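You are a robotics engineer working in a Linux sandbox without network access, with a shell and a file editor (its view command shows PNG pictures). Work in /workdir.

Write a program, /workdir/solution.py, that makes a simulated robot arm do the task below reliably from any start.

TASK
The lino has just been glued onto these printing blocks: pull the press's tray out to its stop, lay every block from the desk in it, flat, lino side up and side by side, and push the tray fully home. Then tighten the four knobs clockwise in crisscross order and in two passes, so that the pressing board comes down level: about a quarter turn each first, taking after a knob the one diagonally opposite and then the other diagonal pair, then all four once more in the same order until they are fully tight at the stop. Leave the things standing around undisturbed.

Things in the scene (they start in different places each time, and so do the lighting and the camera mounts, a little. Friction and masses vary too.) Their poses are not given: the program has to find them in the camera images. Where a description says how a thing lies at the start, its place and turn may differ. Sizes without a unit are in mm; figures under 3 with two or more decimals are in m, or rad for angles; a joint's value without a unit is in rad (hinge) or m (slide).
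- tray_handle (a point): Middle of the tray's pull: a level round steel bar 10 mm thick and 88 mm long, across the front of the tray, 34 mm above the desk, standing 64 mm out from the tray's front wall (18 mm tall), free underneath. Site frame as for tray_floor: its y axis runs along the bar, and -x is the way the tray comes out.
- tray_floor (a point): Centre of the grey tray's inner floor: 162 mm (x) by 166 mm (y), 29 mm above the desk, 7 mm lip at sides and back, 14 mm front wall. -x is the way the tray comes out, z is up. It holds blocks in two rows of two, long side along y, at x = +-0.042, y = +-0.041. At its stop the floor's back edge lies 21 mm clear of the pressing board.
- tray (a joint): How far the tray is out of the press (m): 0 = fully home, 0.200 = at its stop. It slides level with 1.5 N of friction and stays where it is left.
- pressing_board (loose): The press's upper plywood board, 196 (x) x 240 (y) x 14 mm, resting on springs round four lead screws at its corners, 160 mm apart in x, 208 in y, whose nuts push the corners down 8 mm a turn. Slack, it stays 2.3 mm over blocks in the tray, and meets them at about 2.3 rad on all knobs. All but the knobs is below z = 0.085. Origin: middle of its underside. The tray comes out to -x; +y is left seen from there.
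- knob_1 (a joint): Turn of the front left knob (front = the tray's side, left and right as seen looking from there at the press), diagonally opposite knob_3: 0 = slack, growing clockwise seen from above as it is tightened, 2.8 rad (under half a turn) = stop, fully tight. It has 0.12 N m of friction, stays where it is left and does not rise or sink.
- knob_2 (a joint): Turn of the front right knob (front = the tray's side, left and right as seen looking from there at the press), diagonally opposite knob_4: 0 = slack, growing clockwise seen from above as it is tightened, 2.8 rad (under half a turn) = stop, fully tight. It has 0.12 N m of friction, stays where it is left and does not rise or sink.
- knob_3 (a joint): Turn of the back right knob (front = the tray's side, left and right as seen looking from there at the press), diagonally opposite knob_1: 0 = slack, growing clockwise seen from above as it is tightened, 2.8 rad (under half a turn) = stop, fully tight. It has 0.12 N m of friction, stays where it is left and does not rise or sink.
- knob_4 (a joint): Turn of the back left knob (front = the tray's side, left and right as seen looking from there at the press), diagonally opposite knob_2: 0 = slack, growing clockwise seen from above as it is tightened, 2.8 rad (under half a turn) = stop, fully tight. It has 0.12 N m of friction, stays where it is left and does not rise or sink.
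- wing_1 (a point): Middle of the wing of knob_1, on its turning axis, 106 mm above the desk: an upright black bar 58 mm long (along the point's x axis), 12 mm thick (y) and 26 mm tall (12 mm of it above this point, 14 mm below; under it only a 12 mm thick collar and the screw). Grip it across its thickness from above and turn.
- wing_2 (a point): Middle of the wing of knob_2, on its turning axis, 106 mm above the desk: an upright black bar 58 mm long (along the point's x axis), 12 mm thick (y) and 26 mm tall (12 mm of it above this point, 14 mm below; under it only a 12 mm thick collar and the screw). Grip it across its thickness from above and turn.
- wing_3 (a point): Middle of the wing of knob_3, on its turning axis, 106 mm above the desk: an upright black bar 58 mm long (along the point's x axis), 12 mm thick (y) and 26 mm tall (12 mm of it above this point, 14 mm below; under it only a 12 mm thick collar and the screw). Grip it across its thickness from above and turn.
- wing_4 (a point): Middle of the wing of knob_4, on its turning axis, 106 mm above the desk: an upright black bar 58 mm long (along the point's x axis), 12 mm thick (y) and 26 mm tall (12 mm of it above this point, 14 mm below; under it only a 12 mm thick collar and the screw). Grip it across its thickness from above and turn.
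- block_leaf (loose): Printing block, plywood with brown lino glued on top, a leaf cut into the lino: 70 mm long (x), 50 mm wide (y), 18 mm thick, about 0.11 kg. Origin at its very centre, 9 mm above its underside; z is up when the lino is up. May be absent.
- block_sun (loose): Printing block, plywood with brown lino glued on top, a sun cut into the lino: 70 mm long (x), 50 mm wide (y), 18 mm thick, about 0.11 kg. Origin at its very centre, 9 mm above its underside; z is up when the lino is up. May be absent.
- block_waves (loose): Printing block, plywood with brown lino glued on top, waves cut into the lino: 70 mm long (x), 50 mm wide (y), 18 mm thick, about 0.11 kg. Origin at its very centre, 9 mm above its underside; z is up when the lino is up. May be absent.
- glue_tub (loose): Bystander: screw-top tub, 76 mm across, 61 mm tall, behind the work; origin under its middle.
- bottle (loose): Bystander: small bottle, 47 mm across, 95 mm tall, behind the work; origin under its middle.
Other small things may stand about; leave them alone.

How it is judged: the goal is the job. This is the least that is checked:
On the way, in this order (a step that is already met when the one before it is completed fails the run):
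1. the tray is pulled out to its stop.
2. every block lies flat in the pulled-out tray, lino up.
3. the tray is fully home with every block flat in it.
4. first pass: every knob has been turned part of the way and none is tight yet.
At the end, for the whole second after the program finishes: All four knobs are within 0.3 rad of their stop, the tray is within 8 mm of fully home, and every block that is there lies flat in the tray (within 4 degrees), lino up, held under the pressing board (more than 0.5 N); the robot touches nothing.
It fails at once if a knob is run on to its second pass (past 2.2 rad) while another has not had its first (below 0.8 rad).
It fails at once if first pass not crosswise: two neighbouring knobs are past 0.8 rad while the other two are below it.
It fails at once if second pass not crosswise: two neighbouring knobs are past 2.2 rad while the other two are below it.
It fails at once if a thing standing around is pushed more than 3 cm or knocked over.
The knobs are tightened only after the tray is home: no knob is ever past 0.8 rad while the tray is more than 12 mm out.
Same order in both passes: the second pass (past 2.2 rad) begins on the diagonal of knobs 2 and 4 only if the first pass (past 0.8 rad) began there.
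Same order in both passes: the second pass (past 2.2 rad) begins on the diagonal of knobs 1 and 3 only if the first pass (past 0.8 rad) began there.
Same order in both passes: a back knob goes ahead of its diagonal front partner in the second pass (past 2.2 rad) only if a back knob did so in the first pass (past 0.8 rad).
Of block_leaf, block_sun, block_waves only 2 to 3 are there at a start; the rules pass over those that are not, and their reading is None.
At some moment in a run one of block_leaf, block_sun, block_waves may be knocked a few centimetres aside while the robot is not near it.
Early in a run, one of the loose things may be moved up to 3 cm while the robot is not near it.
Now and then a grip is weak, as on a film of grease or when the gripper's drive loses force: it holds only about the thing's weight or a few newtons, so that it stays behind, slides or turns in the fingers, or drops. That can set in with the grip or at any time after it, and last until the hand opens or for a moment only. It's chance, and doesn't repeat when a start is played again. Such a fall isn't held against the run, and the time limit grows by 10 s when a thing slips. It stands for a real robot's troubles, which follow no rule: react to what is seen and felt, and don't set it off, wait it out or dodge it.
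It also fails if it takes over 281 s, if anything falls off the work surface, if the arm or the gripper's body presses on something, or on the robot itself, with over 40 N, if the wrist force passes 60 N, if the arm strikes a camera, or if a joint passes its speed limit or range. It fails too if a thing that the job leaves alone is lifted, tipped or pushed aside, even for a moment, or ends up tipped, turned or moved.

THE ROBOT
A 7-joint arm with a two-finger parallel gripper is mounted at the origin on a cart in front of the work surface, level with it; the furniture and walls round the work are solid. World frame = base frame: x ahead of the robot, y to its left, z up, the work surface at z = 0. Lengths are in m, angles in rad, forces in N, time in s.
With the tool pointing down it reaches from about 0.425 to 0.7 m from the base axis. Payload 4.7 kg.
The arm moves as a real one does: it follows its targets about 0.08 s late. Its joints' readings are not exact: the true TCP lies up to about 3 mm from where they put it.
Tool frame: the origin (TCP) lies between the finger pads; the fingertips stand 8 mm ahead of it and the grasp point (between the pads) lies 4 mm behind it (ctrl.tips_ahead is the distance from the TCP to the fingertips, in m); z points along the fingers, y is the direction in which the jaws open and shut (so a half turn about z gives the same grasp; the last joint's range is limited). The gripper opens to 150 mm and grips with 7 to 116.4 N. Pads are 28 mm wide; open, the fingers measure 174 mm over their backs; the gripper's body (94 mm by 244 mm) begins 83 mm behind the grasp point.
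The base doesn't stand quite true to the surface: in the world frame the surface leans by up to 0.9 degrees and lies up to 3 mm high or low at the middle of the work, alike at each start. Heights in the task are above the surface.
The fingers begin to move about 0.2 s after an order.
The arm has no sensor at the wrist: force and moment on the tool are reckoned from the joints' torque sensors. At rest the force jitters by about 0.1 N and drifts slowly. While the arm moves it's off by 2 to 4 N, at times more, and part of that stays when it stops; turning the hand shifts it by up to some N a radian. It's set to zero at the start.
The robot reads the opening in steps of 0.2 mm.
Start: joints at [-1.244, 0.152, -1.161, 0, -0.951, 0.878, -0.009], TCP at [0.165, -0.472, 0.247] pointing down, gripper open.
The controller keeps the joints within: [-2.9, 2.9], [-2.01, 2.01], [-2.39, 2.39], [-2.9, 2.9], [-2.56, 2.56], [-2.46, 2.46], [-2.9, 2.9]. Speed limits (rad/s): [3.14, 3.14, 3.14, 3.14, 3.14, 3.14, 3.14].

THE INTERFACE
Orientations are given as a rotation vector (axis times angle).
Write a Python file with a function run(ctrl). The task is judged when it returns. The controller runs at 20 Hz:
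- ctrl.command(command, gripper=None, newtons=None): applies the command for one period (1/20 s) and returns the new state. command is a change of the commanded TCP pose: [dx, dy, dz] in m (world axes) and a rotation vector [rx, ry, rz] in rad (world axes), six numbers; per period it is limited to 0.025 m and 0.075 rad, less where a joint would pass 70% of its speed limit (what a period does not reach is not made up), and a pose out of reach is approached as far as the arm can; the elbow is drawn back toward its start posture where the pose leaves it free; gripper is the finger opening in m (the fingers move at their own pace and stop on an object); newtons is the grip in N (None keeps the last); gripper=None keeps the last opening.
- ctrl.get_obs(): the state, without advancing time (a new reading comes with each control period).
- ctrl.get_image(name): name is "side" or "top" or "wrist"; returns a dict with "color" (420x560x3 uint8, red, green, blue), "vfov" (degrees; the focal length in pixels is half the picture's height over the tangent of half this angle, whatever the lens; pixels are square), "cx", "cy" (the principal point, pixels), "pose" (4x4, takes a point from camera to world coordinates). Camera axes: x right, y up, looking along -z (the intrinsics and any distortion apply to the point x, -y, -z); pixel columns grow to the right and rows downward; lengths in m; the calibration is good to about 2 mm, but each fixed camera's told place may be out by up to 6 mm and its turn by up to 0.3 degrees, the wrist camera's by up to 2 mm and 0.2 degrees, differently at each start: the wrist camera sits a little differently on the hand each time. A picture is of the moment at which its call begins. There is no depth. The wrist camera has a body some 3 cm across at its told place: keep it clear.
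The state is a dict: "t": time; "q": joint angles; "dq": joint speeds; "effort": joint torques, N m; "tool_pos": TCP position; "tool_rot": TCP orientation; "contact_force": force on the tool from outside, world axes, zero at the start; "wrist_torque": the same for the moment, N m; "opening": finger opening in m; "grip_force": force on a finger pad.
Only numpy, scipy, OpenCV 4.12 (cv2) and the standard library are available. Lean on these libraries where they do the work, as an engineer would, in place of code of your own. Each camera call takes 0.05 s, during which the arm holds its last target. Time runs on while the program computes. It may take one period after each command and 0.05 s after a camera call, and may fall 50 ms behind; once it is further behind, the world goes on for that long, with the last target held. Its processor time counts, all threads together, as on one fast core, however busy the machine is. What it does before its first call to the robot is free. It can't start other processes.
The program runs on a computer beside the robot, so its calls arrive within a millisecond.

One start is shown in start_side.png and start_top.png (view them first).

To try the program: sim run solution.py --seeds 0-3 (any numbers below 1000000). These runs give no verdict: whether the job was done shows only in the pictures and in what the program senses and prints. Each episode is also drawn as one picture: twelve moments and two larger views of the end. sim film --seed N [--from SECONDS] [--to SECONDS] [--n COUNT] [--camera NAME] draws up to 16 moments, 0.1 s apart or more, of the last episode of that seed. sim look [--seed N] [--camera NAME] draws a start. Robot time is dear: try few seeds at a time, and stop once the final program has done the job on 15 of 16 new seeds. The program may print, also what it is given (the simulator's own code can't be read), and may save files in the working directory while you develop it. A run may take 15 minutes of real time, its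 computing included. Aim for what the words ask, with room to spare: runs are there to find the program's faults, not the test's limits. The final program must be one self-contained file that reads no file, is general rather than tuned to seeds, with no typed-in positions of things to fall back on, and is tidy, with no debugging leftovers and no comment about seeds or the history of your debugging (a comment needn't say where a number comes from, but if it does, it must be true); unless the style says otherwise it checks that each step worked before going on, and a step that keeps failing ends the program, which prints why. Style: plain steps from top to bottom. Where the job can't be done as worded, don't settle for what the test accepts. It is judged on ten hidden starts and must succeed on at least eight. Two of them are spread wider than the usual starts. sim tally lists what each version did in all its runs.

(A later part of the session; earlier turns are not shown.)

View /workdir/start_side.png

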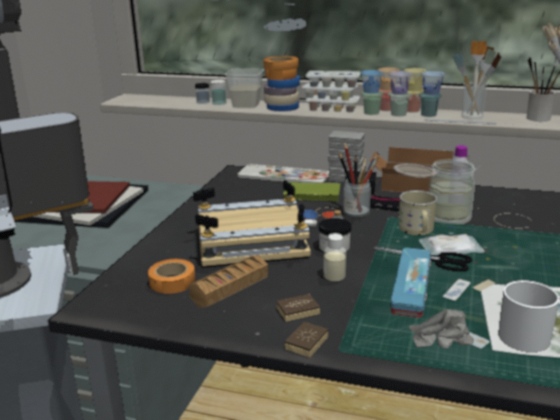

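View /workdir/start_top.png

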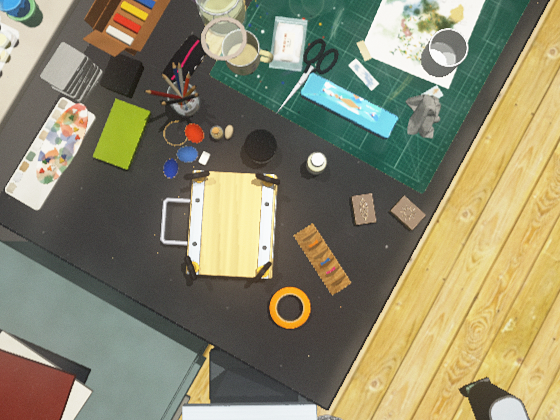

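View /workdir/pics/film_4_1.png

```bash
cd /workdir; python3 lg.py 25179 27.5 31 2; echo; python3 lg.py 25179 60 63.2 2;echo; python3 lg.py 25179 41 51.5 4
```

```bash
cd /workdir; python3 lg.py 25179 13 19 3; echo; python3 lg.py 25179 136.5 140 2;echo; python3 lg.py 25179 144 154.6 4;echo; python3 lg.py 25179 203 206.5 2
```

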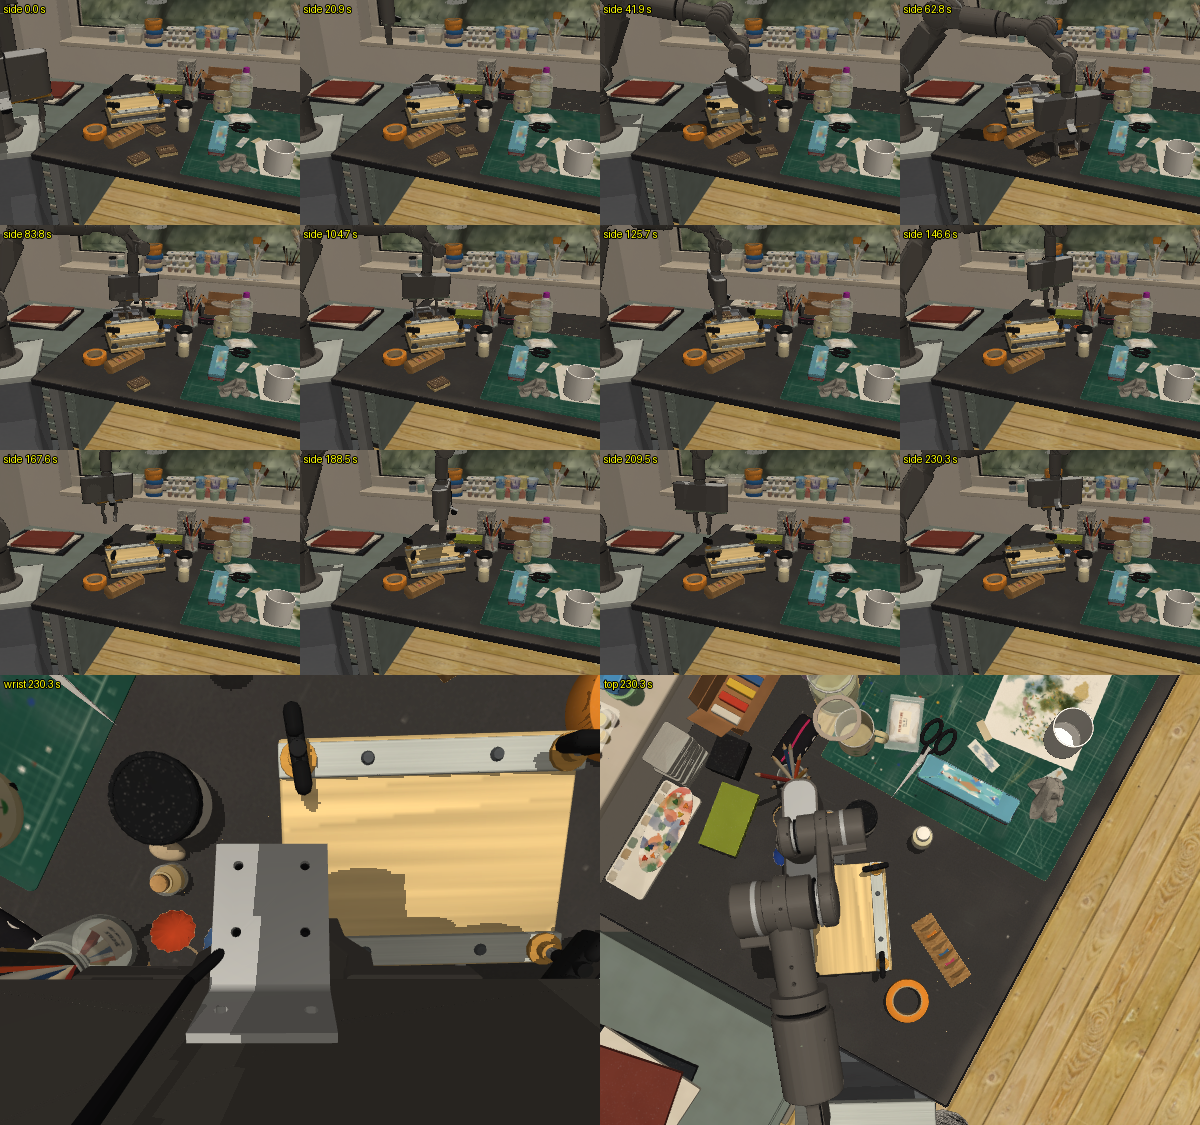

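```text
27.50 [ 624.8 -132.2   43.7] err [ 1.5 -6.9  7.9] yaw 0.439 e -0.003 F [ 0.4  5.   2. ] Tz -0.45 op 85.8 g 0
27.60 [ 624.8 -132.6   43.7] err [ 1.5 -7.3  7.9] yaw 0.439 e -0.004 F [ 0.5  5.1  3. ] Tz -0.47 op 85.8 g 0
27.70 [ 624.6 -132.7   43.5] err [ 1.3 -7.4  7.7] yaw 0.441 e -0.001 F [ 1.5  5.   3.5] Tz -0.46 op 85.8 g 0
27.80 [ 625.  -131.3   43.6] err [ 1.7 -6.   7.8] yaw 0.443 e 0.000 F [ 1.2  5.3  4. ] Tz -0.47 op 85.8 g 0
27.90 [ 625.  -130.1   43.2] err [ 1.7 -4.8  7.4] yaw 0.444 e 0.001 F [ 1.2  5.1  1.8] Tz -0.43 op 85.8 g 0
28.00 [ 625.3 -129.3   43.2] err [ 1.7 -5.1  6.8] yaw 0.444 e 0.001 F [ 1.1  4.2  3.4] Tz -0.38 op 85.8 g 0
28.10 [ 625.  -127.8   43.1] err [ 1.3 -4.   6.5] yaw 0.445 e 0.002 F [ 1.9  4.1  2.8] Tz -0.33 op 85.8 g 0
28.20 [ 625.  -127.5   43.2] err [ 1.3 -3.6  6.6] yaw 0.445 e 0.002 F [ 2.1  3.9  2.5] Tz -0.35 op 85.8 g 0
28.30 [ 624.8 -127.3   43.1] err [ 1.  -3.2  6.3] yaw 0.445 e 0.002 F [ 2.1  3.7  2.6] Tz -0.31 op 85.8 g 0
28.40 [ 624.8 -127.4   43.1] err [ 0.6 -2.3  5.7] yaw 0.445 e 0.003 F [ 2.5  3.   2.8] Tz -0.27 op 85.8 g 0
28.50 [ 624.8 -127.3   43.1] err [ 0.6 -2.3  5.7] yaw 0.445 e 0.003 F [ 1.9  2.9  3. ] Tz -0.26 op 85.8 g 0
28.60 [ 624.8 -127.3   43.1] err [ 0.6 -2.3  5.7] yaw 0.445 e 0.003 F [ 2.   3.   2.8] Tz -0.28 op 85.8 g 0
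28.70 [ 624.9 -127.3   43.1] err [ 0.2 -1.3  5.1] yaw 0.445 e 0.004 F [ 1.8  3.1  2.4] Tz -0.29 op 85.8 g 0
28.80 [ 625.3 -127.5   43.5] err [ 0.5 -1.1  5.8] yaw 0.445 e 0.004 F [ 1.7  3.3  2.9] Tz -0.29 op 85.8 g 0
28.90 [ 625.7 -127.6   44. ] err [ 0.9 -1.2  9.7] yaw 0.445 e 0.004 F [ 0.7  5.5  2.7] Tz -0.47 op 85.8 g 0
29.00 [ 625.8 -127.7   41.9] err [ 1.  -1.3 11.6] yaw 0.444 e 0.003 F [ 1.3  6.1  4.1] Tz -0.48 op 85.8 g 0
29.10 [ 628.3 -129.2   39.9] err [ 3.5 -2.8 13.6] yaw 0.444 e 0.002 F [ 1.6  5.6  2.6] Tz -0.51 op 85.8 g 0
29.20 [ 628.6 -129.8   35.6] err [ 3.8 -3.4 13.3] yaw 0.443 e 0.002 F [ 1.1  4.   4. ] Tz -0.37 op 85.8 g 0
29.30 [ 627.3 -129.7   30. ] err [ 2.5 -3.3 11.7] yaw 0.443 e 0.002 F [-1.1  5.3  3.9] Tz -0.48 op 85.8 g 0
29.40 [ 627.  -129.9   25.4] err [ 2.2 -3.5 11.1] yaw 0.443 e 0.001 F [ 0.2  5.   2.5] Tz -0.44 op 85.8 g 0
29.50 [ 626.7 -129.9   20.9] err [ 1.9 -3.5 10.1] yaw 0.443 e 0.001 F [ 1.1  5.2  5.2] Tz -0.46 op 85.8 g 0
29.60 [ 626.1 -129.8   17.9] err [ 1.3 -3.4  7.6] yaw 0.442 e 0.002 F [ 1.1  4.4  3.4] Tz -0.39 op 85.8 g 0
29.70 [ 626.5 -130.    17.9] err [ 1.7 -3.6  7.6] yaw 0.443 e 0.002 F [ 0.9  4.1  3.8] Tz -0.37 op 85.8 g 0
29.80 [ 626.5 -130.    17.8] err [ 1.7 -3.6  7.5] yaw 0.443 e 0.002 F [-0.   3.7  2.7] Tz -0.34 op 85.8 g 0
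29.90 [ 626.7 -130.    17.9] err [ 1.9 -3.6  7.6] yaw 0.443 e 0.002 F [ 0.8  3.9  2.9] Tz -0.36 op 85.8 g 0
30.00 [ 626.6 -130.    17.8] err [ 1.8 -3.6  7.5] yaw 0.443 e 0.002 F [ 0.5  4.1  3.2] Tz -0.38 op 81.0 g 0
30.10 [ 626.6 -130.    17.9] err [ 1.8 -3.6  7.7] yaw 0.443 e 0.001 F [-0.   3.5  4.9] Tz -0.34 op 69.2 g 45
30.20 [ 626.6 -130.    17.9] err [ 1.8 -3.6  7.6] yaw 0.442 e 0.001 F [ 0.2  4.   4.2] Tz -0.37 op 69.2 g 45
30.30 [ 626.6 -130.1   18. ] err [ 1.8 -3.7  7.6] yaw 0.442 e 0.001 F [-0.1  4.3  4.6] Tz -0.39 op 69.6 g 20
30.40 [ 626.6 -130.2   17.9] err [ 1.8 -3.8  5.7] yaw 0.443 e 0.002 F [ 1.   5.7  4.7] Tz -0.42 op 69.6 g 17
30.50 [ 626.6 -130.3   17.9] err [ 1.8 -3.9 -0.3] yaw 0.444 e 0.003 F [ 2.6  5.9  4. ] Tz -0.49 op 69.6 g 17
30.60 [ 623.8 -129.9   20.1] err [-1.  -3.5 -8.2] yaw 0.444 e 0.003 F [ 2.6  5.1 -0.7] Tz -0.46 op 69.6 g 17
30.70 [ 622.1 -130.2   33.1] err [-2.7 -3.8 -1.3] yaw 0.444 e 0.004 F [-1.   3.9  2.5] Tz -0.42 op 31.2 g 0
30.80 [ 627.5 -131.5   41.2] err [ 2.7 -5.1  3.8] yaw 0.444 e 0.003 F [ 2.3  3.6  3.9] Tz -0.34 op 4.1 g 0
30.90 [ 623.7 -130.4   44.9] err [-1.1 -4.1 -2.6] yaw 0.443 e 0.003 F [ 2.1  3.2 -1.1] Tz -0.35 op 0.6 g 0
31.00 [ 623.7 -129.9   57.8] err [-1.1 -3.5 -6.6] yaw 0.443 e 0.003 F [ 0.2  4.6  0.2] Tz -0.40 op 0.4 g 0

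60.00 [ 632.7 -289.8   42.6] err [ 2.1 -4.8  8.4] yaw -1.491 e 0.002 F [-0.6 -0.3  2.6] Tz 0.07 op 88.1 g 0
60.10 [ 633.  -289.4   42.5] err [ 2.4 -4.4  8.4] yaw -1.490 e 0.003 F [-1.9 -1.1  1.9] Tz 0.17 op 88.1 g 0
60.20 [ 633.2 -289.2   42.3] err [ 2.7 -4.3  8.1] yaw -1.490 e 0.003 F [-1.5 -1.4  2.7] Tz 0.15 op 88.1 g 0
60.30 [ 633.1 -289.    41.7] err [ 3.1 -4.7  8.1] yaw -1.489 e 0.003 F [-0.7 -1.5  2.8] Tz 0.08 op 88.1 g 0
60.40 [ 632.2 -287.9   40.4] err [ 2.4 -3.8  7. ] yaw -1.489 e 0.004 F [-0.7 -0.1  2.7] Tz 0.08 op 88.1 g 0
60.50 [ 631.8 -287.6   40.1] err [ 2.  -3.5  6.8] yaw -1.488 e 0.004 F [-1.  -1.6  3. ] Tz 0.08 op 88.1 g 0
60.60 [ 631.5 -287.5   40. ] err [ 1.5 -3.1  6.3] yaw -1.488 e 0.004 F [-0.5 -0.5  2.4] Tz 0.04 op 88.1 g 0
60.70 [ 631.3 -287.7   40.1] err [ 0.7 -2.8  5.4] yaw -1.488 e 0.004 F [ 0.5 -1.4  2.9] Tz -0.05 op 88.1 g 0
60.80 [ 631.1 -287.9   40. ] err [ 0.5 -3.   5.3] yaw -1.488 e 0.004 F [-0.8 -1.   2.1] Tz 0.04 op 88.1 g 0
60.90 [ 631.  -287.9   40. ] err [ 0.4 -3.   5.4] yaw -1.488 e 0.004 F [-0.7  0.   3. ] Tz 0.06 op 88.1 g 0
61.00 [ 630.8 -287.7   39.9] err [-0.9 -2.4  4.2] yaw -1.488 e 0.005 F [-0.2  0.1  2.5] Tz 0.01 op 88.1 g 0
61.10 [ 632.2 -288.4   41.6] err [ 0.1 -3.   5.5] yaw -1.488 e 0.005 F [-1.7 -1.3  2.2] Tz 0.15 op 88.1 g 0
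61.20 [ 632.9 -288.7   42.4] err [ 0.8 -3.2  8.4] yaw -1.489 e 0.004 F [-0.7 -0.   2.8] Tz 0.10 op 88.1 g 0
61.30 [ 632.7 -288.6   41.6] err [ 0.6 -3.1 11.5] yaw -1.489 e 0.004 F [-0.6 -0.2  2.7] Tz 0.06 op 88.1 g 0
61.40 [ 633.8 -289.2   39.5] err [ 1.8 -3.7 13.4] yaw -1.489 e 0.004 F [-1.3 -0.8  3.8] Tz 0.11 op 88.1 g 0
61.50 [ 635.  -289.6   35.7] err [ 2.9 -4.2 13.6] yaw -1.489 e 0.004 F [-0.9 -1.2  4.2] Tz 0.11 op 88.1 g 0
61.60 [ 634.1 -289.3   30. ] err [ 2.  -3.8 11.9] yaw -1.489 e 0.004 F [ 0.4  0.5  3.2] Tz -0.01 op 88.1 g 0
61.70 [ 633.9 -289.2   25.2] err [ 1.8 -3.8 11.1] yaw -1.489 e 0.004 F [-0.1  0.   3.5] Tz 0.04 op 88.1 g 0
61.80 [ 633.8 -289.1   20.8] err [ 1.7 -3.6 10.7] yaw -1.489 e 0.004 F [ 1.4 -1.   4.2] Tz -0.10 op 88.1 g 0
61.90 [ 633.5 -289.    16.8] err [ 1.4 -3.6  8.7] yaw -1.489 e 0.004 F [-0.5  0.4  4.8] Tz 0.08 op 88.1 g 0
62.00 [ 633.3 -288.9   15.4] err [ 1.2 -3.4  7.3] yaw -1.489 e 0.004 F [-0.2 -0.6  2.9] Tz 0.01 op 88.1 g 0
62.10 [ 633.8 -289.1   15.7] err [ 1.8 -3.7  7.6] yaw -1.489 e 0.004 F [-0.   0.3  3.8] Tz 0.06 op 88.1 g 0
62.20 [ 633.7 -289.1   15.5] err [ 1.6 -3.6  7.5] yaw -1.489 e 0.004 F [ 0.7 -0.   3.1] Tz -0.04 op 88.1 g 0
62.30 [ 633.7 -289.1   15.5] err [ 1.6 -3.6  7.5] yaw -1.489 e 0.004 F [ 1.   0.3  3.6] Tz -0.05 op 88.1 g 0
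62.40 [ 633.9 -289.1   15.6] err [ 1.8 -3.7  7.5] yaw -1.489 e 0.004 F [ 0.3 -0.1  2.9] Tz -0.02 op 74.4 g 0
62.50 [ 633.9 -289.2   15.6] err [ 1.8 -3.7  7.6] yaw -1.489 e 0.004 F [ 0.6 -0.4  3.6] Tz -0.04 op 69.6 g 45
62.60 [ 633.9 -289.2   15.6] err [ 1.8 -3.7  7.6] yaw -1.489 e 0.004 F [ 0.7 -0.2  3.6] Tz -0.03 op 69.8 g 25
62.70 [ 633.9 -289.2   15.6] err [ 1.8 -3.7  6.9] yaw -1.489 e 0.004 F [ 0.7 -0.6  3.3] Tz -0.03 op 69.9 g 4
62.80 [ 633.9 -289.2   15.6] err [ 1.8 -3.7  3.1] yaw -1.489 e 0.004 F [ 1.3 -0.8  3. ] Tz -0.09 op 69.9 g 4
62.90 [ 633.3 -288.9   15.8] err [ 1.2 -3.4 -5. ] yaw -1.489 e 0.004 F [ 3.  -0.7  0.4] Tz -0.07 op 69.9 g 4
63.00 [ 629.7 -287.2   22.9] err [-2.4 -1.8 -9.2] yaw -1.489 e 0.004 F [-0.5 -1.1 -0.3] Tz -0.08 op 69.4 g 1
63.10 [ 631.4 -287.8   38.6] err [-0.7 -2.4  0.4] yaw -1.490 e 0.004 F [-1.2  0.   2.8] Tz 0.09 op 26.4 g 0
63.20 [ 634.9 -289.8   46.2] err [ 2.8 -4.4  4.9] yaw -1.490 e 0.003 F [-0.1  0.4  2.9] Tz 0.09 op 3.4 g 0

41.01 [ 605.5 -115.3   43. ] err [ 1.5 -5.6  7.2] yaw 0.400 e -0.000 F [ 0.7  4.2  2.7] Tz -0.34 op 76.7 g 0
41.21 [ 606.1 -113.1   43. ] err [ 2.  -3.4  7.2] yaw 0.402 e 0.002 F [ 1.   2.9  3.5] Tz -0.28 op 76.7 g 0
41.41 [ 606.  -113.3   43.1] err [ 2.8 -0.1  7.1] yaw 0.402 e 0.006 F [ 0.4  4.   3.8] Tz -0.33 op 76.7 g 0
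41.61 [ 605.1 -115.4   42.9] err [ 2.  -1.4  8.9] yaw 0.398 e 0.003 F [ 0.6  4.5  3.3] Tz -0.41 op 76.7 g 0
41.81 [ 603.9 -116.4   36.9] err [ 0.8 -2.4 10.9] yaw 0.397 e 0.002 F [ 0.3  3.2  4. ] Tz -0.28 op 76.7 g 0
42.01 [ 604.5 -117.1   28.4] err [ 1.4 -3.1 10.4] yaw 0.397 e 0.002 F [ 1.6  5.9  4.4] Tz -0.52 op 76.7 g 0
42.21 [ 604.5 -117.5   20.2] err [ 1.4 -3.5 10.2] yaw 0.397 e 0.001 F [ 0.   4.6  4.1] Tz -0.42 op 76.7 g 0
42.41 [ 604.2 -117.6   15.3] err [ 1.1 -3.5  7.2] yaw 0.397 e 0.002 F [ 0.9  5.   4.1] Tz -0.45 op 76.7 g 0
42.61 [ 604.7 -117.8   15.5] err [ 1.6 -3.7  7.4] yaw 0.397 e 0.001 F [ 0.6  5.2  3.2] Tz -0.47 op 76.7 g 0
42.81 [ 604.7 -117.7   15.4] err [ 1.6 -3.7  7.4] yaw 0.396 e 0.001 F [ 0.   3.3  2.7] Tz -0.34 op 69.6 g 45
43.01 [ 604.7 -117.8   15.5] err [ 1.6 -3.7  6.8] yaw 0.396 e 0.001 F [-0.4  3.6  2.2] Tz -0.37 op 69.6 g 45
43.21 [ 603.1 -117.2   15.8] err [ 0.  -3.2 -4.9] yaw 0.396 e 0.001 F [ 2.7  3.9 -0.7] Tz -0.43 op 69.6 g 45
43.41 [ 603.4 -117.3   39.9] err [ 0.3 -3.3 -4.1] yaw 0.396 e 0.001 F [ 1.7  5.3  1.2] Tz -0.54 op 69.6 g 45
43.61 [ 604.5 -117.5   66.8] err [ 1.4 -3.4 -1.1] yaw 0.397 e 0.002 F [ 0.7  4.1 -0.4] Tz -0.38 op 69.6 g 45
43.81 [ 604.8 -117.5   91.3] err [ 1.7 -3.5  0.5] yaw 0.397 e 0.002 F [ 2.5  3.6  2.5] Tz -0.33 op 69.6 g 45
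44.01 [ 605.3 -117.6  107.6] err [ 2.2 -3.6  6.4] yaw 0.397 e 0.002 F [ 1.   4.1  2.8] Tz -0.39 op 69.6 g 45
44.21 [ 604.3 -117.6  108.9] err [ 2.1 -4.4  7.3] yaw 0.395 e 0.006 F [ 1.3  4.8  0.8] Tz -0.42 op 69.6 g 45
44.41 [ 599.5 -113.9  114. ] err [ 12.5 -16.1  12.4] yaw 0.325 e 0.050 F [ 2.6  1.4  1.6] Tz -0.30 op 69.6 g 45
44.61 [576.9 -83.  114.4] err [  8.  -20.6  12.7] yaw 0.129 e 0.080 F [ 0.4  2.7  0.7] Tz -0.32 op 69.6 g 45
44.81 [570.4 -39.2 114.8] err [  5.4 -20.1  13.1] yaw -0.111 e 0.074 F [ 2.9  1.2  1.3] Tz -0.29 op 69.6 g 45
45.01 [ 568.8    9.   114.5] err [  6.4 -15.8  12.9] yaw -0.344 e 0.074 F [ 1.5  1.2  1. ] Tz -0.16 op 69.6 g 45
45.21 [ 562.6   52.9  113.1] err [  2.6 -15.8  11.4] yaw -0.576 e 0.074 F [ 1.1  1.   1.7] Tz -0.19 op 69.6 g 45
45.41 [ 560.    96.9  113.2] err [  2.5 -15.7  11.6] yaw -0.808 e 0.075 F [ 1.1 -0.5  2.5] Tz -0.07 op 69.6 g 45
45.61 [ 557.3  140.6  113.1] err [  0.2 -15.2  11.5] yaw -1.040 e 0.075 F [ 1.  -0.2  2.1] Tz -0.09 op 69.6 g 45
45.81 [ 563.6  183.7  112.8] err [ -9.6 -10.1  11.2] yaw -1.264 e 0.080 F [-0.7 -1.   3.1] Tz -0.01 op 69.6 g 45
46.01 [ 587.2  217.2  112. ] err [-3.4  0.  10.4] yaw -1.454 e 0.046 F [ 0.1 -0.2  2. ] Tz 0.09 op 69.6 g 45
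46.21 [ 592.9  223.3  111.7] err [  0.2   3.3  10.2] yaw -1.509 e 0.009 F [-0.4 -0.8  2.4] Tz 0.05 op 69.6 g 45
46.41 [ 594.7  219.7  109.5] err [ 2.  -0.3 14.5] yaw -1.514 e 0.004 F [-0.3  0.5  3. ] Tz 0.05 op 69.6 g 45
46.61 [ 595.5  218.    93.7] err [ 2.8 -1.9 17. ] yaw -1.515 e 0.002 F [-0.7 -0.   3.1] Tz 0.04 op 69.6 g 45
46.81 [ 594.4  216.7   71.8] err [ 1.8 -3.3 13.3] yaw -1.515 e 0.002 F [-0.6 -0.7  2.8] Tz 0.06 op 69.6 g 45
47.01 [ 594.   216.3   60.3] err [ 1.4 -3.7  8.2] yaw -1.515 e 0.002 F [-0.9 -0.3  3.3] Tz 0.07 op 69.6 g 45
47.21 [ 594.4  216.5   59.8] err [ 1.8 -3.4  7.7] yaw -1.515 e 0.002 F [-0.6  0.3  2.9] Tz 0.06 op 69.6 g 45
47.41 [ 594.3  216.5   59.4] err [ 1.6 -3.5  8.8] yaw -1.515 e 0.002 F [-0.4 -0.8  3.6] Tz 0.04 op 69.6 g 45
47.61 [ 594.4  216.    56.1] err [ 1.7 -4.   8.6] yaw -1.515 e 0.002 F [ 0.7 -0.6  3.3] Tz -0.03 op 69.6 g 45
47.81 [ 594.4  216.1   53.1] err [ 1.7 -3.9  8.5] yaw -1.515 e 0.002 F [ 0.6  0.6  4.4] Tz -0.02 op 69.6 g 45
48.01 [ 594.4  216.1   50.1] err [ 1.7 -3.9  8.5] yaw -1.515 e 0.002 F [ 0.5  0.9  4.4] Tz 0.01 op 69.6 g 45
48.21 [ 594.4  216.1   47.1] err [ 1.7 -3.9  8.5] yaw -1.515 e 0.002 F [ 1.3 -0.1  3.4] Tz -0.07 op 69.6 g 45
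48.41 [ 594.5  216.1   45.3] err [ 1.9 -3.8  9.8] yaw -1.515 e 0.002 F [-0.6  0.2 11.3] Tz -0.06 op 69.6 g 45
48.61 [ 594.5  216.1   45.3] err [ 2.  -3.5  7.2] yaw -1.516 e 0.003 F [-0.9  0.3 11.7] Tz -0.05 op 69.6 g 45
48.81 [ 595.   216.4   44.5] err [ 2.5 -3.2  6.5] yaw -1.515 e 0.004 F [ 2.6 -0.4  4.2] Tz 0.04 op 73.5 g 0
49.01 [ 594.3  216.    44.2] err [ 1.7 -3.6  6.1] yaw -1.515 e 0.003 F [-0.6 -0.8  3.5] Tz -0.05 op 76.9 g 0
49.21 [ 594.7  216.2   44.3] err [ 2.1 -3.5  4.9] yaw -1.515 e 0.003 F [ 0.7  1.6  3.4] Tz 0.05 op 77.0 g 0
49.41 [ 590.5  213.9   45.8] err [-2.1 -5.7 -4.3] yaw -1.514 e 0.002 F [-0.3 -1.  -0.1] Tz -0.05 op 77.0 g 0
49.61 [ 593.9  215.4   64.4] err [ 1.4 -4.2  3. ] yaw -1.516 e 0.002 F [ 0.2  0.4  5. ] Tz 0.02 op 77.0 g 0
49.81 [ 594.1  215.4   69.9] err [ 1.5 -4.2  6.9] yaw -1.516 e 0.002 F [ 0.6 -1.3  2.6] Tz -0.04 op 77.0 g 0
50.01 [ 593.5  215.2   72.3] err [ 1.  -4.5  2. ] yaw -1.516 e 0.002 F [ 0.8  0.4  1. ] Tz -0.02 op 77.0 g 0
50.21 [ 593.9  215.4   97.6] err [ 1.4 -4.2 -5.4] yaw -1.516 e 0.002 F [ 0.7 -0.4  1.7] Tz -0.05 op 77.0 g 0
50.41 [ 594.9  216.4  136.9] err [ 2.4 -3.2 -0.7] yaw -1.518 e 0.001 F [-1.2 -0.1  3.2] Tz 0.11 op 77.0 g 0
50.61 [ 594.9  215.8  155.2] err [ 2.4 -3.8  7.6] yaw -1.518 e 0.001 F [ 1.  -1.1  3.9] Tz -0.05 op 77.0 g 0
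50.81 [ 594.1  215.2  155.9] err [ 4.2 -4.8  6.2] yaw -1.511 e -0.013 F [ 1.5  1.   0.7] Tz 0.01 op 77.0 g 0
51.01 [ 582.7  212.3  170.3] err [ 14.7 -10.    4.4] yaw -1.402 e -0.076 F [ 1.2  0.3  2.6] Tz -0.00 op 77.0 g 0
51.21 [ 552.4  214.9  194.6] err [ 16.9 -10.9   4.7] yaw -1.161 e -0.090 F [ 0.6  0.1  2.6] Tz -0.05 op 77.0 g 0
51.41 [ 519.6  218.9  219.1] err [ 16.6 -10.4   5. ] yaw -0.897 e -0.084 F [ 3.5  2.4  2.6] Tz -0.31 op 77.0 g 0
```

```text
13.13 [ 553.6  196.2   29.6] err [ 1.1 -3.7  7.4] yaw 0.058 e 0.004 F [ 1.5  3.2  3.4] Tz -0.34 op 36.1 g 0
13.28 [ 554.1  196.4   29.6] err [ 1.6 -3.5  7.4] yaw 0.058 e 0.004 F [ 2.1  4.7  4. ] Tz -0.47 op 36.1 g 0
13.43 [ 554.1  196.4   29.7] err [ 1.6 -3.5  7.4] yaw 0.058 e 0.004 F [ 2.2  4.2  4.4] Tz -0.41 op 36.1 g 0
13.58 [ 554.1  196.4   29.7] err [ 1.6 -3.5  7.4] yaw 0.058 e 0.004 F [ 2.4  4.4  3.9] Tz -0.46 op 22.4 g 0
13.73 [ 554.   196.1   29.6] err [ 1.5 -3.8  7.3] yaw 0.057 e 0.003 F [ 2.2  5.   2.6] Tz -0.53 op 9.3 g 45
13.88 [ 554.   196.1   29.6] err [ 1.5 -4.3  7.3] yaw 0.057 e 0.003 F [ 2.2  5.2  2. ] Tz -0.56 op 9.3 g 45
14.03 [ 554.   196.2   29.5] err [  1.8 -10.4   7.3] yaw 0.056 e 0.002 F [  2.1   4.4  11.2] Tz -0.49 op 9.3 g 45
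14.18 [ 553.9  198.1   29.4] err [  2.5 -21.8   7.2] yaw 0.056 e 0.002 F [-0.5 -4.6 18.3] Tz -0.39 op 9.3 g 45
14.33 [ 553.   215.    29.3] err [  2.4 -19.8   7.2] yaw 0.056 e 0.002 F [-1.3 -0.4 18.8] Tz -0.25 op 9.3 g 45
14.48 [ 552.1  231.4   29.2] err [  2.4 -18.4   7.2] yaw 0.056 e 0.002 F [-2.  -0.4 16.4] Tz -0.24 op 9.3 g 45
14.63 [ 551.3  246.2   29.2] err [  2.5 -18.6   7.2] yaw 0.056 e 0.002 F [-1.8  1.4 18.1] Tz -0.37 op 9.3 g 45
14.78 [ 550.5  261.    29.1] err [  2.5 -18.7   7.1] yaw 0.056 e 0.002 F [-1.3  0.  17.7] Tz -0.28 op 9.3 g 45
14.93 [ 549.7  275.9   29. ] err [  2.6 -18.8   7.1] yaw 0.057 e 0.003 F [-2.8  0.1 18. ] Tz -0.26 op 9.3 g 45
15.08 [ 548.9  290.7   28.9] err [  2.6 -18.9   7.1] yaw 0.057 e 0.003 F [-2.3 -0.7 18. ] Tz -0.23 op 9.3 g 45
15.23 [ 548.1  305.6   28.9] err [  2.7 -19.1   7.1] yaw 0.057 e 0.003 F [-2.7  1.  16.6] Tz -0.35 op 9.3 g 45
15.38 [ 547.3  320.4   28.8] err [  2.7 -19.2   7.1] yaw 0.057 e 0.003 F [-2.4 -0.1 17.5] Tz -0.29 op 9.3 g 45
15.53 [ 546.5  335.3   28.7] err [  2.8 -19.3   7. ] yaw 0.057 e 0.003 F [-3.2  1.  17.8] Tz -0.36 op 9.3 g 45
15.68 [ 545.7  350.3   28.6] err [  2.8 -19.1   7. ] yaw 0.057 e 0.003 F [-3.6  1.6 17.7] Tz -0.41 op 9.3 g 45
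15.83 [ 544.8  365.5   28.6] err [  2.6 -14.8   7. ] yaw 0.057 e 0.003 F [-2.4  0.2 17.2] Tz -0.24 op 9.3 g 45
15.98 [ 544.2  377.4   28.6] err [ 2.1 -6.1  7. ] yaw 0.057 e 0.003 F [  2.1   1.4  13.6] Tz -0.26 op 9.3 g 45
16.13 [ 544.1  379.1   28.5] err [ 2.1 -5.1  7. ] yaw 0.057 e 0.003 F [  0.8   1.5  14.8] Tz -0.21 op 9.3 g 45
16.28 [ 544.1  379.1   28.5] err [ 2.2 -6.9  7. ] yaw 0.056 e 0.002 F [  0.2   1.8  15.3] Tz -0.23 op 9.3 g 45
16.43 [ 544.1  379.1   28.5] err [ 2.3 -8.6  7. ] yaw 0.056 e 0.002 F [-0.7  0.2 16.7] Tz -0.18 op 9.3 g 45
16.58 [ 544.1  379.3   28.5] err [  2.4 -10.2   7. ] yaw 0.056 e 0.002 F [-1.7  0.4 17.5] Tz -0.23 op 9.3 g 45
16.73 [ 544.   381.    28.5] err [  2.4 -10.4   7. ] yaw 0.056 e 0.002 F [-2.2  0.7 17.6] Tz -0.24 op 9.3 g 45
16.88 [ 543.9  382.8   28.5] err [  2.4 -10.3   7. ] yaw 0.056 e 0.002 F [-1.3  0.9 16.5] Tz -0.28 op 9.3 g 45
17.03 [ 543.8  384.6   28.5] err [  2.4 -10.3   7. ] yaw 0.056 e 0.002 F [-1.2  0.4 17.4] Tz -0.26 op 9.3 g 45
17.18 [ 543.7  386.4   28.5] err [  2.4 -10.3   6.9] yaw 0.056 e 0.002 F [-1.8  2.5 17.1] Tz -0.41 op 9.3 g 45
17.33 [ 543.6  388.2   28.5] err [  2.5 -10.3   7. ] yaw 0.056 e 0.002 F [-1.2  1.1 15.9] Tz -0.30 op 9.3 g 45
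17.48 [ 543.5  389.9   28.5] err [ 2.4 -9.7  6.9] yaw 0.057 e 0.003 F [-0.6  1.4 16.7] Tz -0.33 op 9.3 g 45
17.63 [ 543.5  390.6   28.5] err [ 2.4 -8.9  6.9] yaw 0.057 e 0.003 F [-0.7  1.7 16.2] Tz -0.34 op 9.3 g 45
17.78 [ 544.1  391.    25.2] err [ 3.  -8.6  3.7] yaw 0.057 e 0.003 F [ 2.3  5.4  2.1] Tz -0.50 op 22.8 g 0
17.93 [ 544.2  391.4   25.6] err [ 3.  -8.2  4.1] yaw 0.055 e 0.001 F [ 1.3  4.5  2.9] Tz -0.42 op 29.7 g 0
18.08 [ 543.7  392.4   27.2] err [ 2.5 -7.2  5.7] yaw 0.056 e 0.002 F [ 1.6  3.3  1.9] Tz -0.37 op 29.9 g 0
18.23 [ 542.8  394.6   28.4] err [ 1.7 -5.   3.6] yaw 0.057 e 0.003 F [ 1.7  1.6  2.5] Tz -0.19 op 29.9 g 0
18.38 [ 543.   395.7   35.1] err [ 1.8 -3.8 -7.5] yaw 0.058 e 0.004 F [ 1.5  3.8 -0.3] Tz -0.35 op 29.9 g 0
18.53 [ 543.2  396.2   62.7] err [ 2.1 -3.4 -8.8] yaw 0.058 e 0.004 F [ 1.9  3.2  1.6] Tz -0.35 op 29.9 g 0
18.68 [ 544.3  397.    95.3] err [ 3.1 -2.5 -6.1] yaw 0.058 e 0.004 F [ 1.1  4.3  0.7] Tz -0.43 op 29.9 g 0
18.83 [ 544.2  397.   124.8] err [ 3.1 -2.6 -4.5] yaw 0.058 e 0.004 F [ 1.4  2.7  2.6] Tz -0.29 op 29.9 g 0
18.98 [ 544.6  397.2  147.8] err [ 3.4 -2.3  3.2] yaw 0.058 e 0.004 F [ 2.6  3.9  3.8] Tz -0.41 op 29.9 g 0

136.53 [ 548.6  291.5   28.8] err [  0.4  13.    7.2] yaw 0.059 e 0.005 F [  0.9   6.7  12.7] Tz -0.57 op 9.3 g 45
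136.62 [ 549.1  281.4   28.9] err [  0.4  12.9   7.2] yaw 0.059 e 0.005 F [  0.    8.3  12.9] Tz -0.68 op 9.3 g 45
136.72 [ 549.7  271.3   28.9] err [  0.4  12.8   7.2] yaw 0.059 e 0.005 F [-0.7  6.7 13.1] Tz -0.53 op 9.3 g 45
136.82 [ 550.2  261.3   29. ] err [  0.3  12.8   7.3] yaw 0.059 e 0.005 F [  0.8   7.2  12.9] Tz -0.62 op 9.3 g 45
136.93 [ 550.7  251.2   29. ] err [  0.3  12.7   7.3] yaw 0.059 e 0.005 F [  2.6   7.1  13.9] Tz -0.65 op 9.3 g 45
137.03 [ 551.3  241.2   29.1] err [  0.3  12.6   7.3] yaw 0.059 e 0.005 F [  0.8   7.3  12.8] Tz -0.62 op 9.3 g 45
137.12 [ 551.8  231.1   29.1] err [  0.3  12.5   7.3] yaw 0.059 e 0.005 F [  0.6   6.9  12.2] Tz -0.58 op 9.3 g 45
137.22 [ 552.4  221.2   29.1] err [  0.3  11.9   7.3] yaw 0.059 e 0.005 F [  1.2   6.5  12.4] Tz -0.57 op 9.3 g 45
137.32 [ 552.9  212.4   29.2] err [ 0.4  9.6  7.3] yaw 0.058 e 0.004 F [  1.9   5.2  12.3] Tz -0.52 op 9.3 g 45
137.43 [ 553.2  206.5   29.2] err [ 0.5  6.5  7.3] yaw 0.058 e 0.004 F [  1.8   6.4  13.3] Tz -0.58 op 9.3 g 45
137.53 [ 553.3  203.6   29.2] err [ 0.7  4.1  7.3] yaw 0.057 e 0.003 F [  0.8   6.7  13. ] Tz -0.58 op 9.3 g 45
137.62 [ 553.4  203.3   29.2] err [ 0.7  4.3  7.3] yaw 0.057 e 0.003 F [  0.3   6.1  13.2] Tz -0.49 op 9.3 g 45
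137.72 [ 553.3  203.3   29.2] err [ 0.6  5.5  7.4] yaw 0.059 e 0.005 F [  0.8   5.7  13. ] Tz -0.55 op 9.3 g 45
137.82 [ 553.4  202.3   29.2] err [ 0.6  5.8  7.3] yaw 0.059 e 0.005 F [  1.7   7.3  11.8] Tz -0.66 op 9.3 g 45
137.93 [ 553.5  201.1   29.2] err [ 0.6  5.8  7.4] yaw 0.059 e 0.005 F [  1.2   6.5  12.7] Tz -0.59 op 9.3 g 45
138.03 [ 553.5  199.9   29.3] err [ 0.6  5.8  7.4] yaw 0.059 e 0.005 F [  1.7   6.3  12.7] Tz -0.58 op 9.3 g 45
138.12 [ 553.6  198.7   29.3] err [ 0.6  5.8  7.4] yaw 0.059 e 0.005 F [  2.    6.3  13.5] Tz -0.57 op 9.3 g 45
138.22 [ 553.7  197.5   29.3] err [ 0.6  5.8  7.3] yaw 0.059 e 0.005 F [  2.    7.   13.5] Tz -0.64 op 9.3 g 45
138.32 [ 553.7  196.3   29.3] err [ 0.6  5.8  7.4] yaw 0.059 e 0.005 F [  2.2   7.3  12.6] Tz -0.67 op 9.3 g 45
138.43 [ 553.8  195.1   29.3] err [ 0.6  5.8  7.4] yaw 0.059 e 0.005 F [  2.4   6.5  11.8] Tz -0.61 op 9.3 g 45
138.53 [ 553.9  193.9   29.3] err [ 0.5  5.8  7.3] yaw 0.059 e 0.005 F [  1.    6.5  12.1] Tz -0.56 op 9.3 g 45
138.62 [ 553.9  192.7   29.3] err [ 0.5  5.8  7.4] yaw 0.059 e 0.005 F [  1.4   6.9  11.5] Tz -0.63 op 9.3 g 45
138.72 [ 554.   191.5   29.3] err [ 0.5  5.8  7.4] yaw 0.059 e 0.005 F [  0.3   5.4  11.8] Tz -0.55 op 9.3 g 45
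138.82 [ 554.   191.5   29.3] err [ 0.5  6.9  7.4] yaw 0.060 e 0.006 F [-1.7 10.7 11.7] Tz -0.54 op 9.3 g 45
138.93 [ 554.   191.4   29.3] err [ 0.5  7.8  7.4] yaw 0.061 e 0.007 F [-1.8 13.4 12.2] Tz -0.62 op 9.3 g 45
139.03 [ 554.   191.4   29.3] err [ 0.4  7.9  7.4] yaw 0.061 e 0.007 F [-1.7 13.7 12.5] Tz -0.64 op 9.3 g 45
139.12 [ 554.   191.4   29.3] err [ 0.5  7.9  7.4] yaw 0.062 e 0.008 F [-1.8 13.5 12.7] Tz -0.61 op 9.3 g 45
139.22 [ 554.2  190.2   28.4] err [ 0.7  6.6  6.4] yaw 0.064 e 0.010 F [ 0.7  5.5  3.9] Tz -0.34 op 14.2 g 0
139.32 [ 553.4  185.6   27.5] err [-0.2  2.1  5.5] yaw 0.060 e 0.006 F [ 2.5  4.3  2.7] Tz -0.47 op 27.5 g 0
139.43 [ 553.5  181.9   27.3] err [-0.1 -1.6  5.3] yaw 0.056 e 0.002 F [ 1.9  5.8  2.9] Tz -0.57 op 29.7 g 0
139.53 [ 553.5  181.9   27.7] err [-0.1 -1.6  5.7] yaw 0.060 e 0.006 F [ 0.8  4.8  2.2] Tz -0.46 op 29.9 g 0
139.62 [ 553.6  183.1   28.8] err [-0.  -0.4  6.6] yaw 0.063 e 0.009 F [ 1.2  4.8  2.5] Tz -0.36 op 29.9 g 0
139.72 [ 554.2  181.5   29.5] err [ 0.6 -2.   4.3] yaw 0.060 e 0.006 F [ 0.3  8.2  1.4] Tz -0.52 op 29.9 g 2
139.82 [ 554.2  181.4   31.7] err [ 0.6 -2.1 -3.4] yaw 0.058 e 0.004 F [ 3.4  9.8 -5.5] Tz -0.50 op 30.1 g 4
139.93 [ 551.4  180.    42.6] err [-2.1 -3.6 -9.5] yaw 0.057 e 0.003 F [ 1.7  5.  -1.3] Tz -0.43 op 30.1 g 0

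144.12 [ 558.8  140.6  162.4] err [-6.3 -0.4  7.9] yaw 0.121 e -0.075 F [-0.3  3.8  1.6] Tz -0.35 op 39.8 g 0
144.32 [ 571.9  140.   161.1] err [-6.7  0.5  7.7] yaw 0.377 e -0.078 F [ 0.2  5.   2.8] Tz -0.46 op 40.0 g 0
144.53 [ 585.4  138.7  159.9] err [-6.7  0.9  7.6] yaw 0.642 e -0.074 F [-0.9  5.6  1.4] Tz -0.52 op 40.0 g 0
144.72 [ 598.9  137.4  158.7] err [-6.8  1.1  7.6] yaw 0.906 e -0.069 F [-1.1  6.7  3.5] Tz -0.54 op 40.0 g 0
144.93 [ 612.4  136.   157.5] err [-6.8  1.3  7.5] yaw 1.167 e -0.068 F [-3.   6.3  2.2] Tz -0.56 op 40.0 g 0
145.12 [ 625.9  134.6  156.3] err [-6.8  1.4  7.4] yaw 1.427 e -0.068 F [-3.5  6.5  1.4] Tz -0.53 op 40.0 g 0
145.32 [ 639.4  133.1  155. ] err [-6.8  1.5  7.3] yaw 1.687 e -0.068 F [-3.   5.9  4.1] Tz -0.35 op 40.0 g 0
145.53 [ 652.4  131.6  153.7] err [-5.5  1.4  7. ] yaw 1.933 e -0.047 F [-4.3  4.1  3.5] Tz -0.35 op 40.0 g 0
145.72 [ 662.4  129.9  153. ] err [ 1.2  0.   6.5] yaw 2.049 e 0.006 F [-2.   5.2  4.1] Tz -0.19 op 40.0 g 0
145.93 [ 663.1  126.2  153.3] err [ 1.9 -3.7 10. ] yaw 2.051 e 0.007 F [-2.2  5.9  2.6] Tz -0.09 op 40.0 g 0
146.12 [ 665.4  123.7  142.7] err [ 4.2 -6.1 15.5] yaw 2.045 e 0.001 F [-3.5  4.7  2.8] Tz -0.34 op 40.0 g 0
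146.32 [ 662.8  123.9  131.2] err [ 1.6 -6.   8.7] yaw 2.044 e 0.001 F [-3.   6.1  3.5] Tz -0.16 op 40.0 g 0
146.53 [ 663.1  124.9  130.5] err [ 1.8 -5.   7.9] yaw 2.045 e 0.002 F [-3.6  4.7  3.5] Tz -0.21 op 40.0 g 0
146.72 [ 662.7  126.   130.2] err [ 1.5 -3.8  7.6] yaw 2.047 e 0.003 F [-3.5  5.   3.1] Tz -0.22 op 40.0 g 0
146.93 [ 662.6  126.4  130.1] err [ 1.  -3.9  6.8] yaw 2.047 e 0.004 F [-3.3  5.4  5. ] Tz -0.17 op 40.0 g 0
147.12 [ 661.8  126.6  128. ] err [ 0.  -3.9  4.4] yaw 2.047 e 0.003 F [-2.8  4.6  3.5] Tz -0.16 op 40.0 g 0
147.32 [ 662.4  126.7  129.6] err [ 0.6 -3.8  6.1] yaw 2.047 e 0.003 F [-3.4  4.3  2.7] Tz -0.22 op 40.0 g 0
147.53 [ 662.9  126.8  130.7] err [ 1.2 -3.6  7.2] yaw 2.047 e 0.003 F [-3.6  4.5  2.1] Tz -0.24 op 40.0 g 0
147.72 [ 663.5  126.9  131.1] err [ 1.7 -3.5  7.6] yaw 2.047 e 0.003 F [-4.9  4.3  2.7] Tz -0.33 op 40.0 g 0
147.93 [ 663.8  127.   130.5] err [ 2.1 -3.5 12.9] yaw 2.047 e 0.003 F [-4.6  4.4  1.7] Tz -0.30 op 40.0 g 0
148.12 [ 664.7  127.1  122. ] err [ 2.9 -3.3 12.4] yaw 2.047 e 0.003 F [-2.8  6.   3.8] Tz -0.12 op 40.0 g 0
148.32 [ 663.8  127.   112.4] err [ 2.  -3.5 10.8] yaw 2.047 e 0.003 F [-4.2  4.4  3.8] Tz -0.29 op 40.0 g 0
148.53 [ 663.3  126.9  104.2] err [ 1.5 -3.6  8.6] yaw 2.047 e 0.003 F [-2.5  5.3  2.9] Tz -0.14 op 40.0 g 0
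148.72 [ 663.5  126.9  103.1] err [ 1.7 -3.5  7.5] yaw 2.047 e 0.003 F [-3.6  4.4  2.5] Tz -0.25 op 40.0 g 0
148.93 [ 663.4  126.9  103. ] err [ 1.6 -3.6  7.4] yaw 2.047 e 0.003 F [-4.8  4.7  3.1] Tz -0.32 op 40.0 g 0
149.12 [ 663.5  126.9  103. ] err [ 1.8 -3.5  7.4] yaw 2.044 e 0.001 F [-3.4  3.5  3.2] Tz -0.22 op 11.8 g 45
149.32 [ 663.5  126.9  103. ] err [ 1.8 -3.5  7.4] yaw 2.044 e 0.005 F [-3.5  4.   3.2] Tz -0.23 op 11.8 g 45
149.53 [ 663.5  127.   103. ] err [ 1.8 -3.5  7.4] yaw 2.007 e 0.037 F [-2.   4.   2.6] Tz 0.01 op 11.8 g 45
149.72 [ 663.6  127.   103. ] err [ 1.9 -3.5  7.4] yaw 1.886 e 0.052 F [-5.   4.6  3.1] Tz -0.28 op 11.8 g 45
149.93 [ 663.8  127.   103. ] err [ 2.  -3.4  7.4] yaw 1.746 e 0.052 F [-1.1  5.   2.6] Tz -0.05 op 11.8 g 45
150.12 [ 663.9  127.   103. ] err [ 2.1 -3.4  7.4] yaw 1.606 e 0.052 F [-3.   4.5  3.2] Tz -0.25 op 11.8 g 45
150.32 [ 664.  127.  103.] err [ 2.3 -3.4  7.4] yaw 1.466 e 0.052 F [-1.8  4.9  3.2] Tz -0.23 op 11.8 g 45
150.53 [ 664.1  127.   103. ] err [ 2.4 -3.4  7.4] yaw 1.326 e 0.052 F [-0.4  6.7  2.3] Tz -0.24 op 11.8 g 45
150.72 [ 664.3  127.   103. ] err [ 2.5 -3.5  7.4] yaw 1.186 e 0.053 F [-0.3  5.8  3.3] Tz -0.24 op 11.8 g 45
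150.93 [ 664.4  126.9  103. ] err [ 2.6 -3.5  7.4] yaw 1.046 e 0.052 F [ 0.   6.8  3.1] Tz -0.35 op 11.8 g 45
151.12 [ 664.5  126.9  103. ] err [ 2.7 -3.6  7.4] yaw 0.906 e 0.052 F [ 0.5  5.7  1.4] Tz -0.32 op 11.8 g 45
151.32 [ 664.6  126.8  103. ] err [ 2.8 -3.7  7.4] yaw 0.766 e 0.052 F [ 2.1  4.5  3.4] Tz -0.24 op 11.8 g 45
151.53 [ 664.7  126.7  102.9] err [ 2.9 -3.8  7.4] yaw 0.631 e 0.044 F [-0.1  4.8  4.8] Tz -0.41 op 11.8 g 45
151.72 [ 664.7  126.6  102.9] err [ 3.  -3.8  7.4] yaw 0.556 e 0.012 F [ 3.3  4.7  5. ] Tz -0.26 op 11.8 g 45
151.93 [ 664.7  126.6  102.9] err [ 2.5 -3.7  7.4] yaw 0.548 e 0.004 F [ 2.2  4.3  6.5] Tz -0.29 op 11.8 g 45
152.12 [ 664.7  126.6  102.9] err [ 1.5 -3.6  7.4] yaw 0.548 e 0.003 F [  1.7   5.2  14.3] Tz -0.35 op 11.8 g 45
152.32 [ 664.6  126.7   99.7] err [ 1.3 -3.5  4.3] yaw 0.542 e -0.003 F [ 0.4  4.4  0.9] Tz -0.40 op 25.4 g 0
152.53 [ 663.4  126.4   99.8] err [ 0.1 -3.8  4.4] yaw 0.546 e 0.001 F [ 1.   4.8  0.8] Tz -0.43 op 35.9 g 0
152.72 [ 664.6  126.7  102.2] err [ 1.3 -3.5  5.7] yaw 0.548 e 0.003 F [ 1.4  6.2  2.5] Tz -0.54 op 36.1 g 0
152.93 [ 663.6  126.6  111.7] err [ 0.3 -3.7 -4.5] yaw 0.548 e 0.004 F [ 1.8  4.4 -0.8] Tz -0.36 op 36.1 g 0
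153.12 [ 665.   126.8  140.6] err [ 1.8 -3.5 -2.8] yaw 0.548 e 0.004 F [ 1.2  5.5  2.4] Tz -0.46 op 36.1 g 0
153.32 [ 664.9  126.7  153.3] err [ 1.7 -3.5  5.8] yaw 0.549 e 0.004 F [ 0.9  5.   1.8] Tz -0.45 op 36.1 g 0
153.53 [ 664.2  125.5  158.1] err [11.  -0.7  9.7] yaw 0.545 e 0.011 F [ 4.9  5.9  3.3] Tz -0.43 op 36.1 g 0
153.72 [ 630.1  112.1  161.9] err [ 22.1   3.8   9.5] yaw 0.511 e 0.024 F [ 3.   6.3  1. ] Tz -0.48 op 36.1 g 0
153.93 [ 577.8   90.7  168.5] err [11.1 -1.2 12.5] yaw 0.459 e 0.016 F [-0.6  3.7  3.8] Tz -0.42 op 36.1 g 0
154.12 [ 562.1   84.7  169.1] err [ 2.7 -4.4 12.5] yaw 0.440 e 0.005 F [ 1.3  5.4  2.7] Tz -0.50 op 36.1 g 0
154.32 [ 561.4   85.1  166.1] err [ 2.  -3.9  9.5] yaw 0.439 e 0.004 F [ 1.   5.4  3.9] Tz -0.49 op 36.1 g 0
154.53 [ 561.3   85.3  165.2] err [ 1.9 -3.8  8.6] yaw 0.439 e 0.003 F [ 1.8  4.6  4.1] Tz -0.42 op 36.1 g 0

203.03 [464.8 -44.7 104.7] err [ 1.6 -3.6  7.4] yaw 0.801 e 0.051 F [-3.2  5.4  8.2] Tz -0.30 op 11.8 g 45
203.12 [464.7 -44.7 104.7] err [ 1.5 -3.6  7.4] yaw 0.732 e 0.051 F [-3.4  3.9  8.3] Tz -0.19 op 11.8 g 45
203.22 [464.7 -44.7 104.7] err [ 1.5 -3.6  7.4] yaw 0.662 e 0.051 F [-2.8  5.   7.8] Tz -0.28 op 11.8 g 45
203.32 [464.7 -44.7 104.7] err [ 1.5 -3.6  7.4] yaw 0.592 e 0.051 F [-1.9  5.4  7.4] Tz -0.29 op 11.8 g 45
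203.43 [464.7 -44.7 104.7] err [ 1.5 -3.5  7.4] yaw 0.522 e 0.051 F [-2.6  5.1  7.1] Tz -0.26 op 11.8 g 45
203.53 [464.7 -44.7 104.7] err [ 1.5 -3.5  7.4] yaw 0.452 e 0.051 F [-2.1  5.3  7.3] Tz -0.28 op 11.8 g 45
203.62 [464.7 -44.6 104.7] err [ 1.5 -3.5  7.4] yaw 0.382 e 0.051 F [-2.3  4.5  6.5] Tz -0.19 op 11.8 g 45
203.72 [464.7 -44.6 104.7] err [ 1.5 -3.5  7.4] yaw 0.313 e 0.052 F [-1.7  3.8  7.5] Tz -0.12 op 11.8 g 45
203.82 [464.7 -44.6 104.7] err [ 1.4 -3.4  7.4] yaw 0.243 e 0.052 F [ 1.2  3.1  8. ] Tz -0.05 op 11.8 g 45
203.93 [464.7 -44.6 104.7] err [ 1.4 -3.4  7.4] yaw 0.173 e 0.052 F [-1.4  4.9  8.1] Tz -0.17 op 11.8 g 45
204.03 [464.7 -44.5 104.7] err [ 1.4 -3.4  7.4] yaw 0.103 e 0.052 F [-0.5  2.9  8.5] Tz 0.00 op 11.8 g 45
204.12 [464.7 -44.5 104.7] err [ 1.4 -3.4  7.4] yaw 0.034 e 0.053 F [-1.4  4.3  7.9] Tz -0.06 op 11.8 g 45
204.22 [464.7 -44.5 104.7] err [ 1.4 -3.3  7.4] yaw -0.025 e 0.064 F [ 0.1  1.9  7.6] Tz 1.11 op 12.3 g 47
204.32 [464.8 -44.5 104.7] err [ 1.6 -3.3  7.4] yaw -0.060 e 0.029 F [-0.4  1.1  6.9] Tz 1.29 op 13.1 g 48
204.43 [464.8 -44.5 104.7] err [ 1.5 -3.5  7.5] yaw -0.059 e 0.013 F [-1.5  1.7  6.3] Tz 1.25 op 12.9 g 48
204.53 [464.8 -44.5 104.7] err [ 1.5 -3.6  7.5] yaw -0.047 e 0.016 F [-0.8  1.1  5.7] Tz 1.11 op 12.7 g 47
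204.62 [464.8 -44.5 104.7] err [ 1.5 -3.6  7.5] yaw -0.044 e 0.019 F [-0.8  0.5  5.7] Tz 1.04 op 12.7 g 47
204.72 [466.  -43.6 104.8] err [ 2.7 -2.7  7.6] yaw -0.059 e 0.004 F [ 1.5  2.   3. ] Tz -0.39 op 17.6 g 0
204.82 [467.1 -42.2 104.7] err [ 3.7 -1.3  7.5] yaw -0.066 e -0.003 F [ 1.3 -0.7  1.9] Tz -0.25 op 32.5 g 0
204.93 [466.7 -42.3 104.7] err [ 3.3 -1.5  7.5] yaw -0.067 e -0.004 F [ 1.5  3.8  3. ] Tz -0.34 op 35.5 g 0
205.03 [466.2 -42.3 104.7] err [ 2.8 -1.5  7.5] yaw -0.067 e -0.004 F [ 2.   3.2  2.8] Tz -0.37 op 35.9 g 0
205.12 [465.9 -42.8 104.7] err [ 2.5 -1.9  7.4] yaw -0.067 e -0.003 F [ 1.9  3.1  2.7] Tz -0.34 op 35.9 g 0
205.22 [465.2 -43.2 104.8] err [ 1.8 -2.3  4.3] yaw -0.064 e -0.001 F [ 2.4  4.3  3.3] Tz -0.44 op 36.1 g 0
205.32 [462.2 -43.2 105.3] err [-1.2 -2.4 -5.1] yaw -0.063 e 0.000 F [ 3.6  4.2 -0.4] Tz -0.45 op 36.1 g 0
205.43 [460.2 -43.4 116.9] err [-3.2 -2.5 -9.3] yaw -0.062 e 0.001 F [ 1.1  4.1  0.3] Tz -0.43 op 36.1 g 0
205.53 [464.5 -43.9 136.1] err [ 1.1 -3.  -3.9] yaw -0.062 e 0.002 F [ 1.4  3.6  3.2] Tz -0.37 op 36.1 g 0
205.62 [466.4 -44.1 149.6] err [ 3.  -3.3  3.3] yaw -0.061 e 0.002 F [ 0.8  2.8  2.9] Tz -0.27 op 36.1 g 0
205.72 [465.7 -44.1 154.1] err [ 2.3 -3.2  6.6] yaw -0.061 e 0.003 F [ 2.6  3.4  2.5] Tz -0.39 op 36.1 g 0
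205.82 [464.8 -44.  154.3] err [ 1.5 -3.2  6.8] yaw -0.060 e 0.004 F [ 1.6  3.9  0.4] Tz -0.40 op 36.1 g 0
205.93 [464.6 -43.9 154.5] err [ 2.1 -5.1  6.8] yaw -0.067 e 0.017 F [ 1.9  4.7  0.9] Tz -0.46 op 36.1 g 0
206.03 [464.1 -43.7 156.7] err [  4.5 -11.2   8.3] yaw -0.106 e 0.043 F [ 1.4  3.1 -0.1] Tz -0.44 op 36.1 g 0
206.12 [463.4 -36.6 160.6] err [  8.6 -14.7  11.1] yaw -0.183 e 0.076 F [ 2.6  1.6  3.1] Tz -0.27 op 36.1 g 0
206.22 [459.4 -25.4 162.2] err [ 10.2 -16.   11.3] yaw -0.298 e 0.090 F [ 2.  -0.3  3.3] Tz -0.17 op 36.1 g 0
206.32 [453.3 -12.8 163.7] err [  9.8 -16.   11.5] yaw -0.427 e 0.091 F [ 2.7  2.1  2.7] Tz -0.29 op 36.1 g 0
206.43 [447.5  -0.3 165.2] err [  9.6 -16.1  11.5] yaw -0.559 e 0.088 F [ 2.8  0.3  2.2] Tz -0.21 op 36.1 g 0
```

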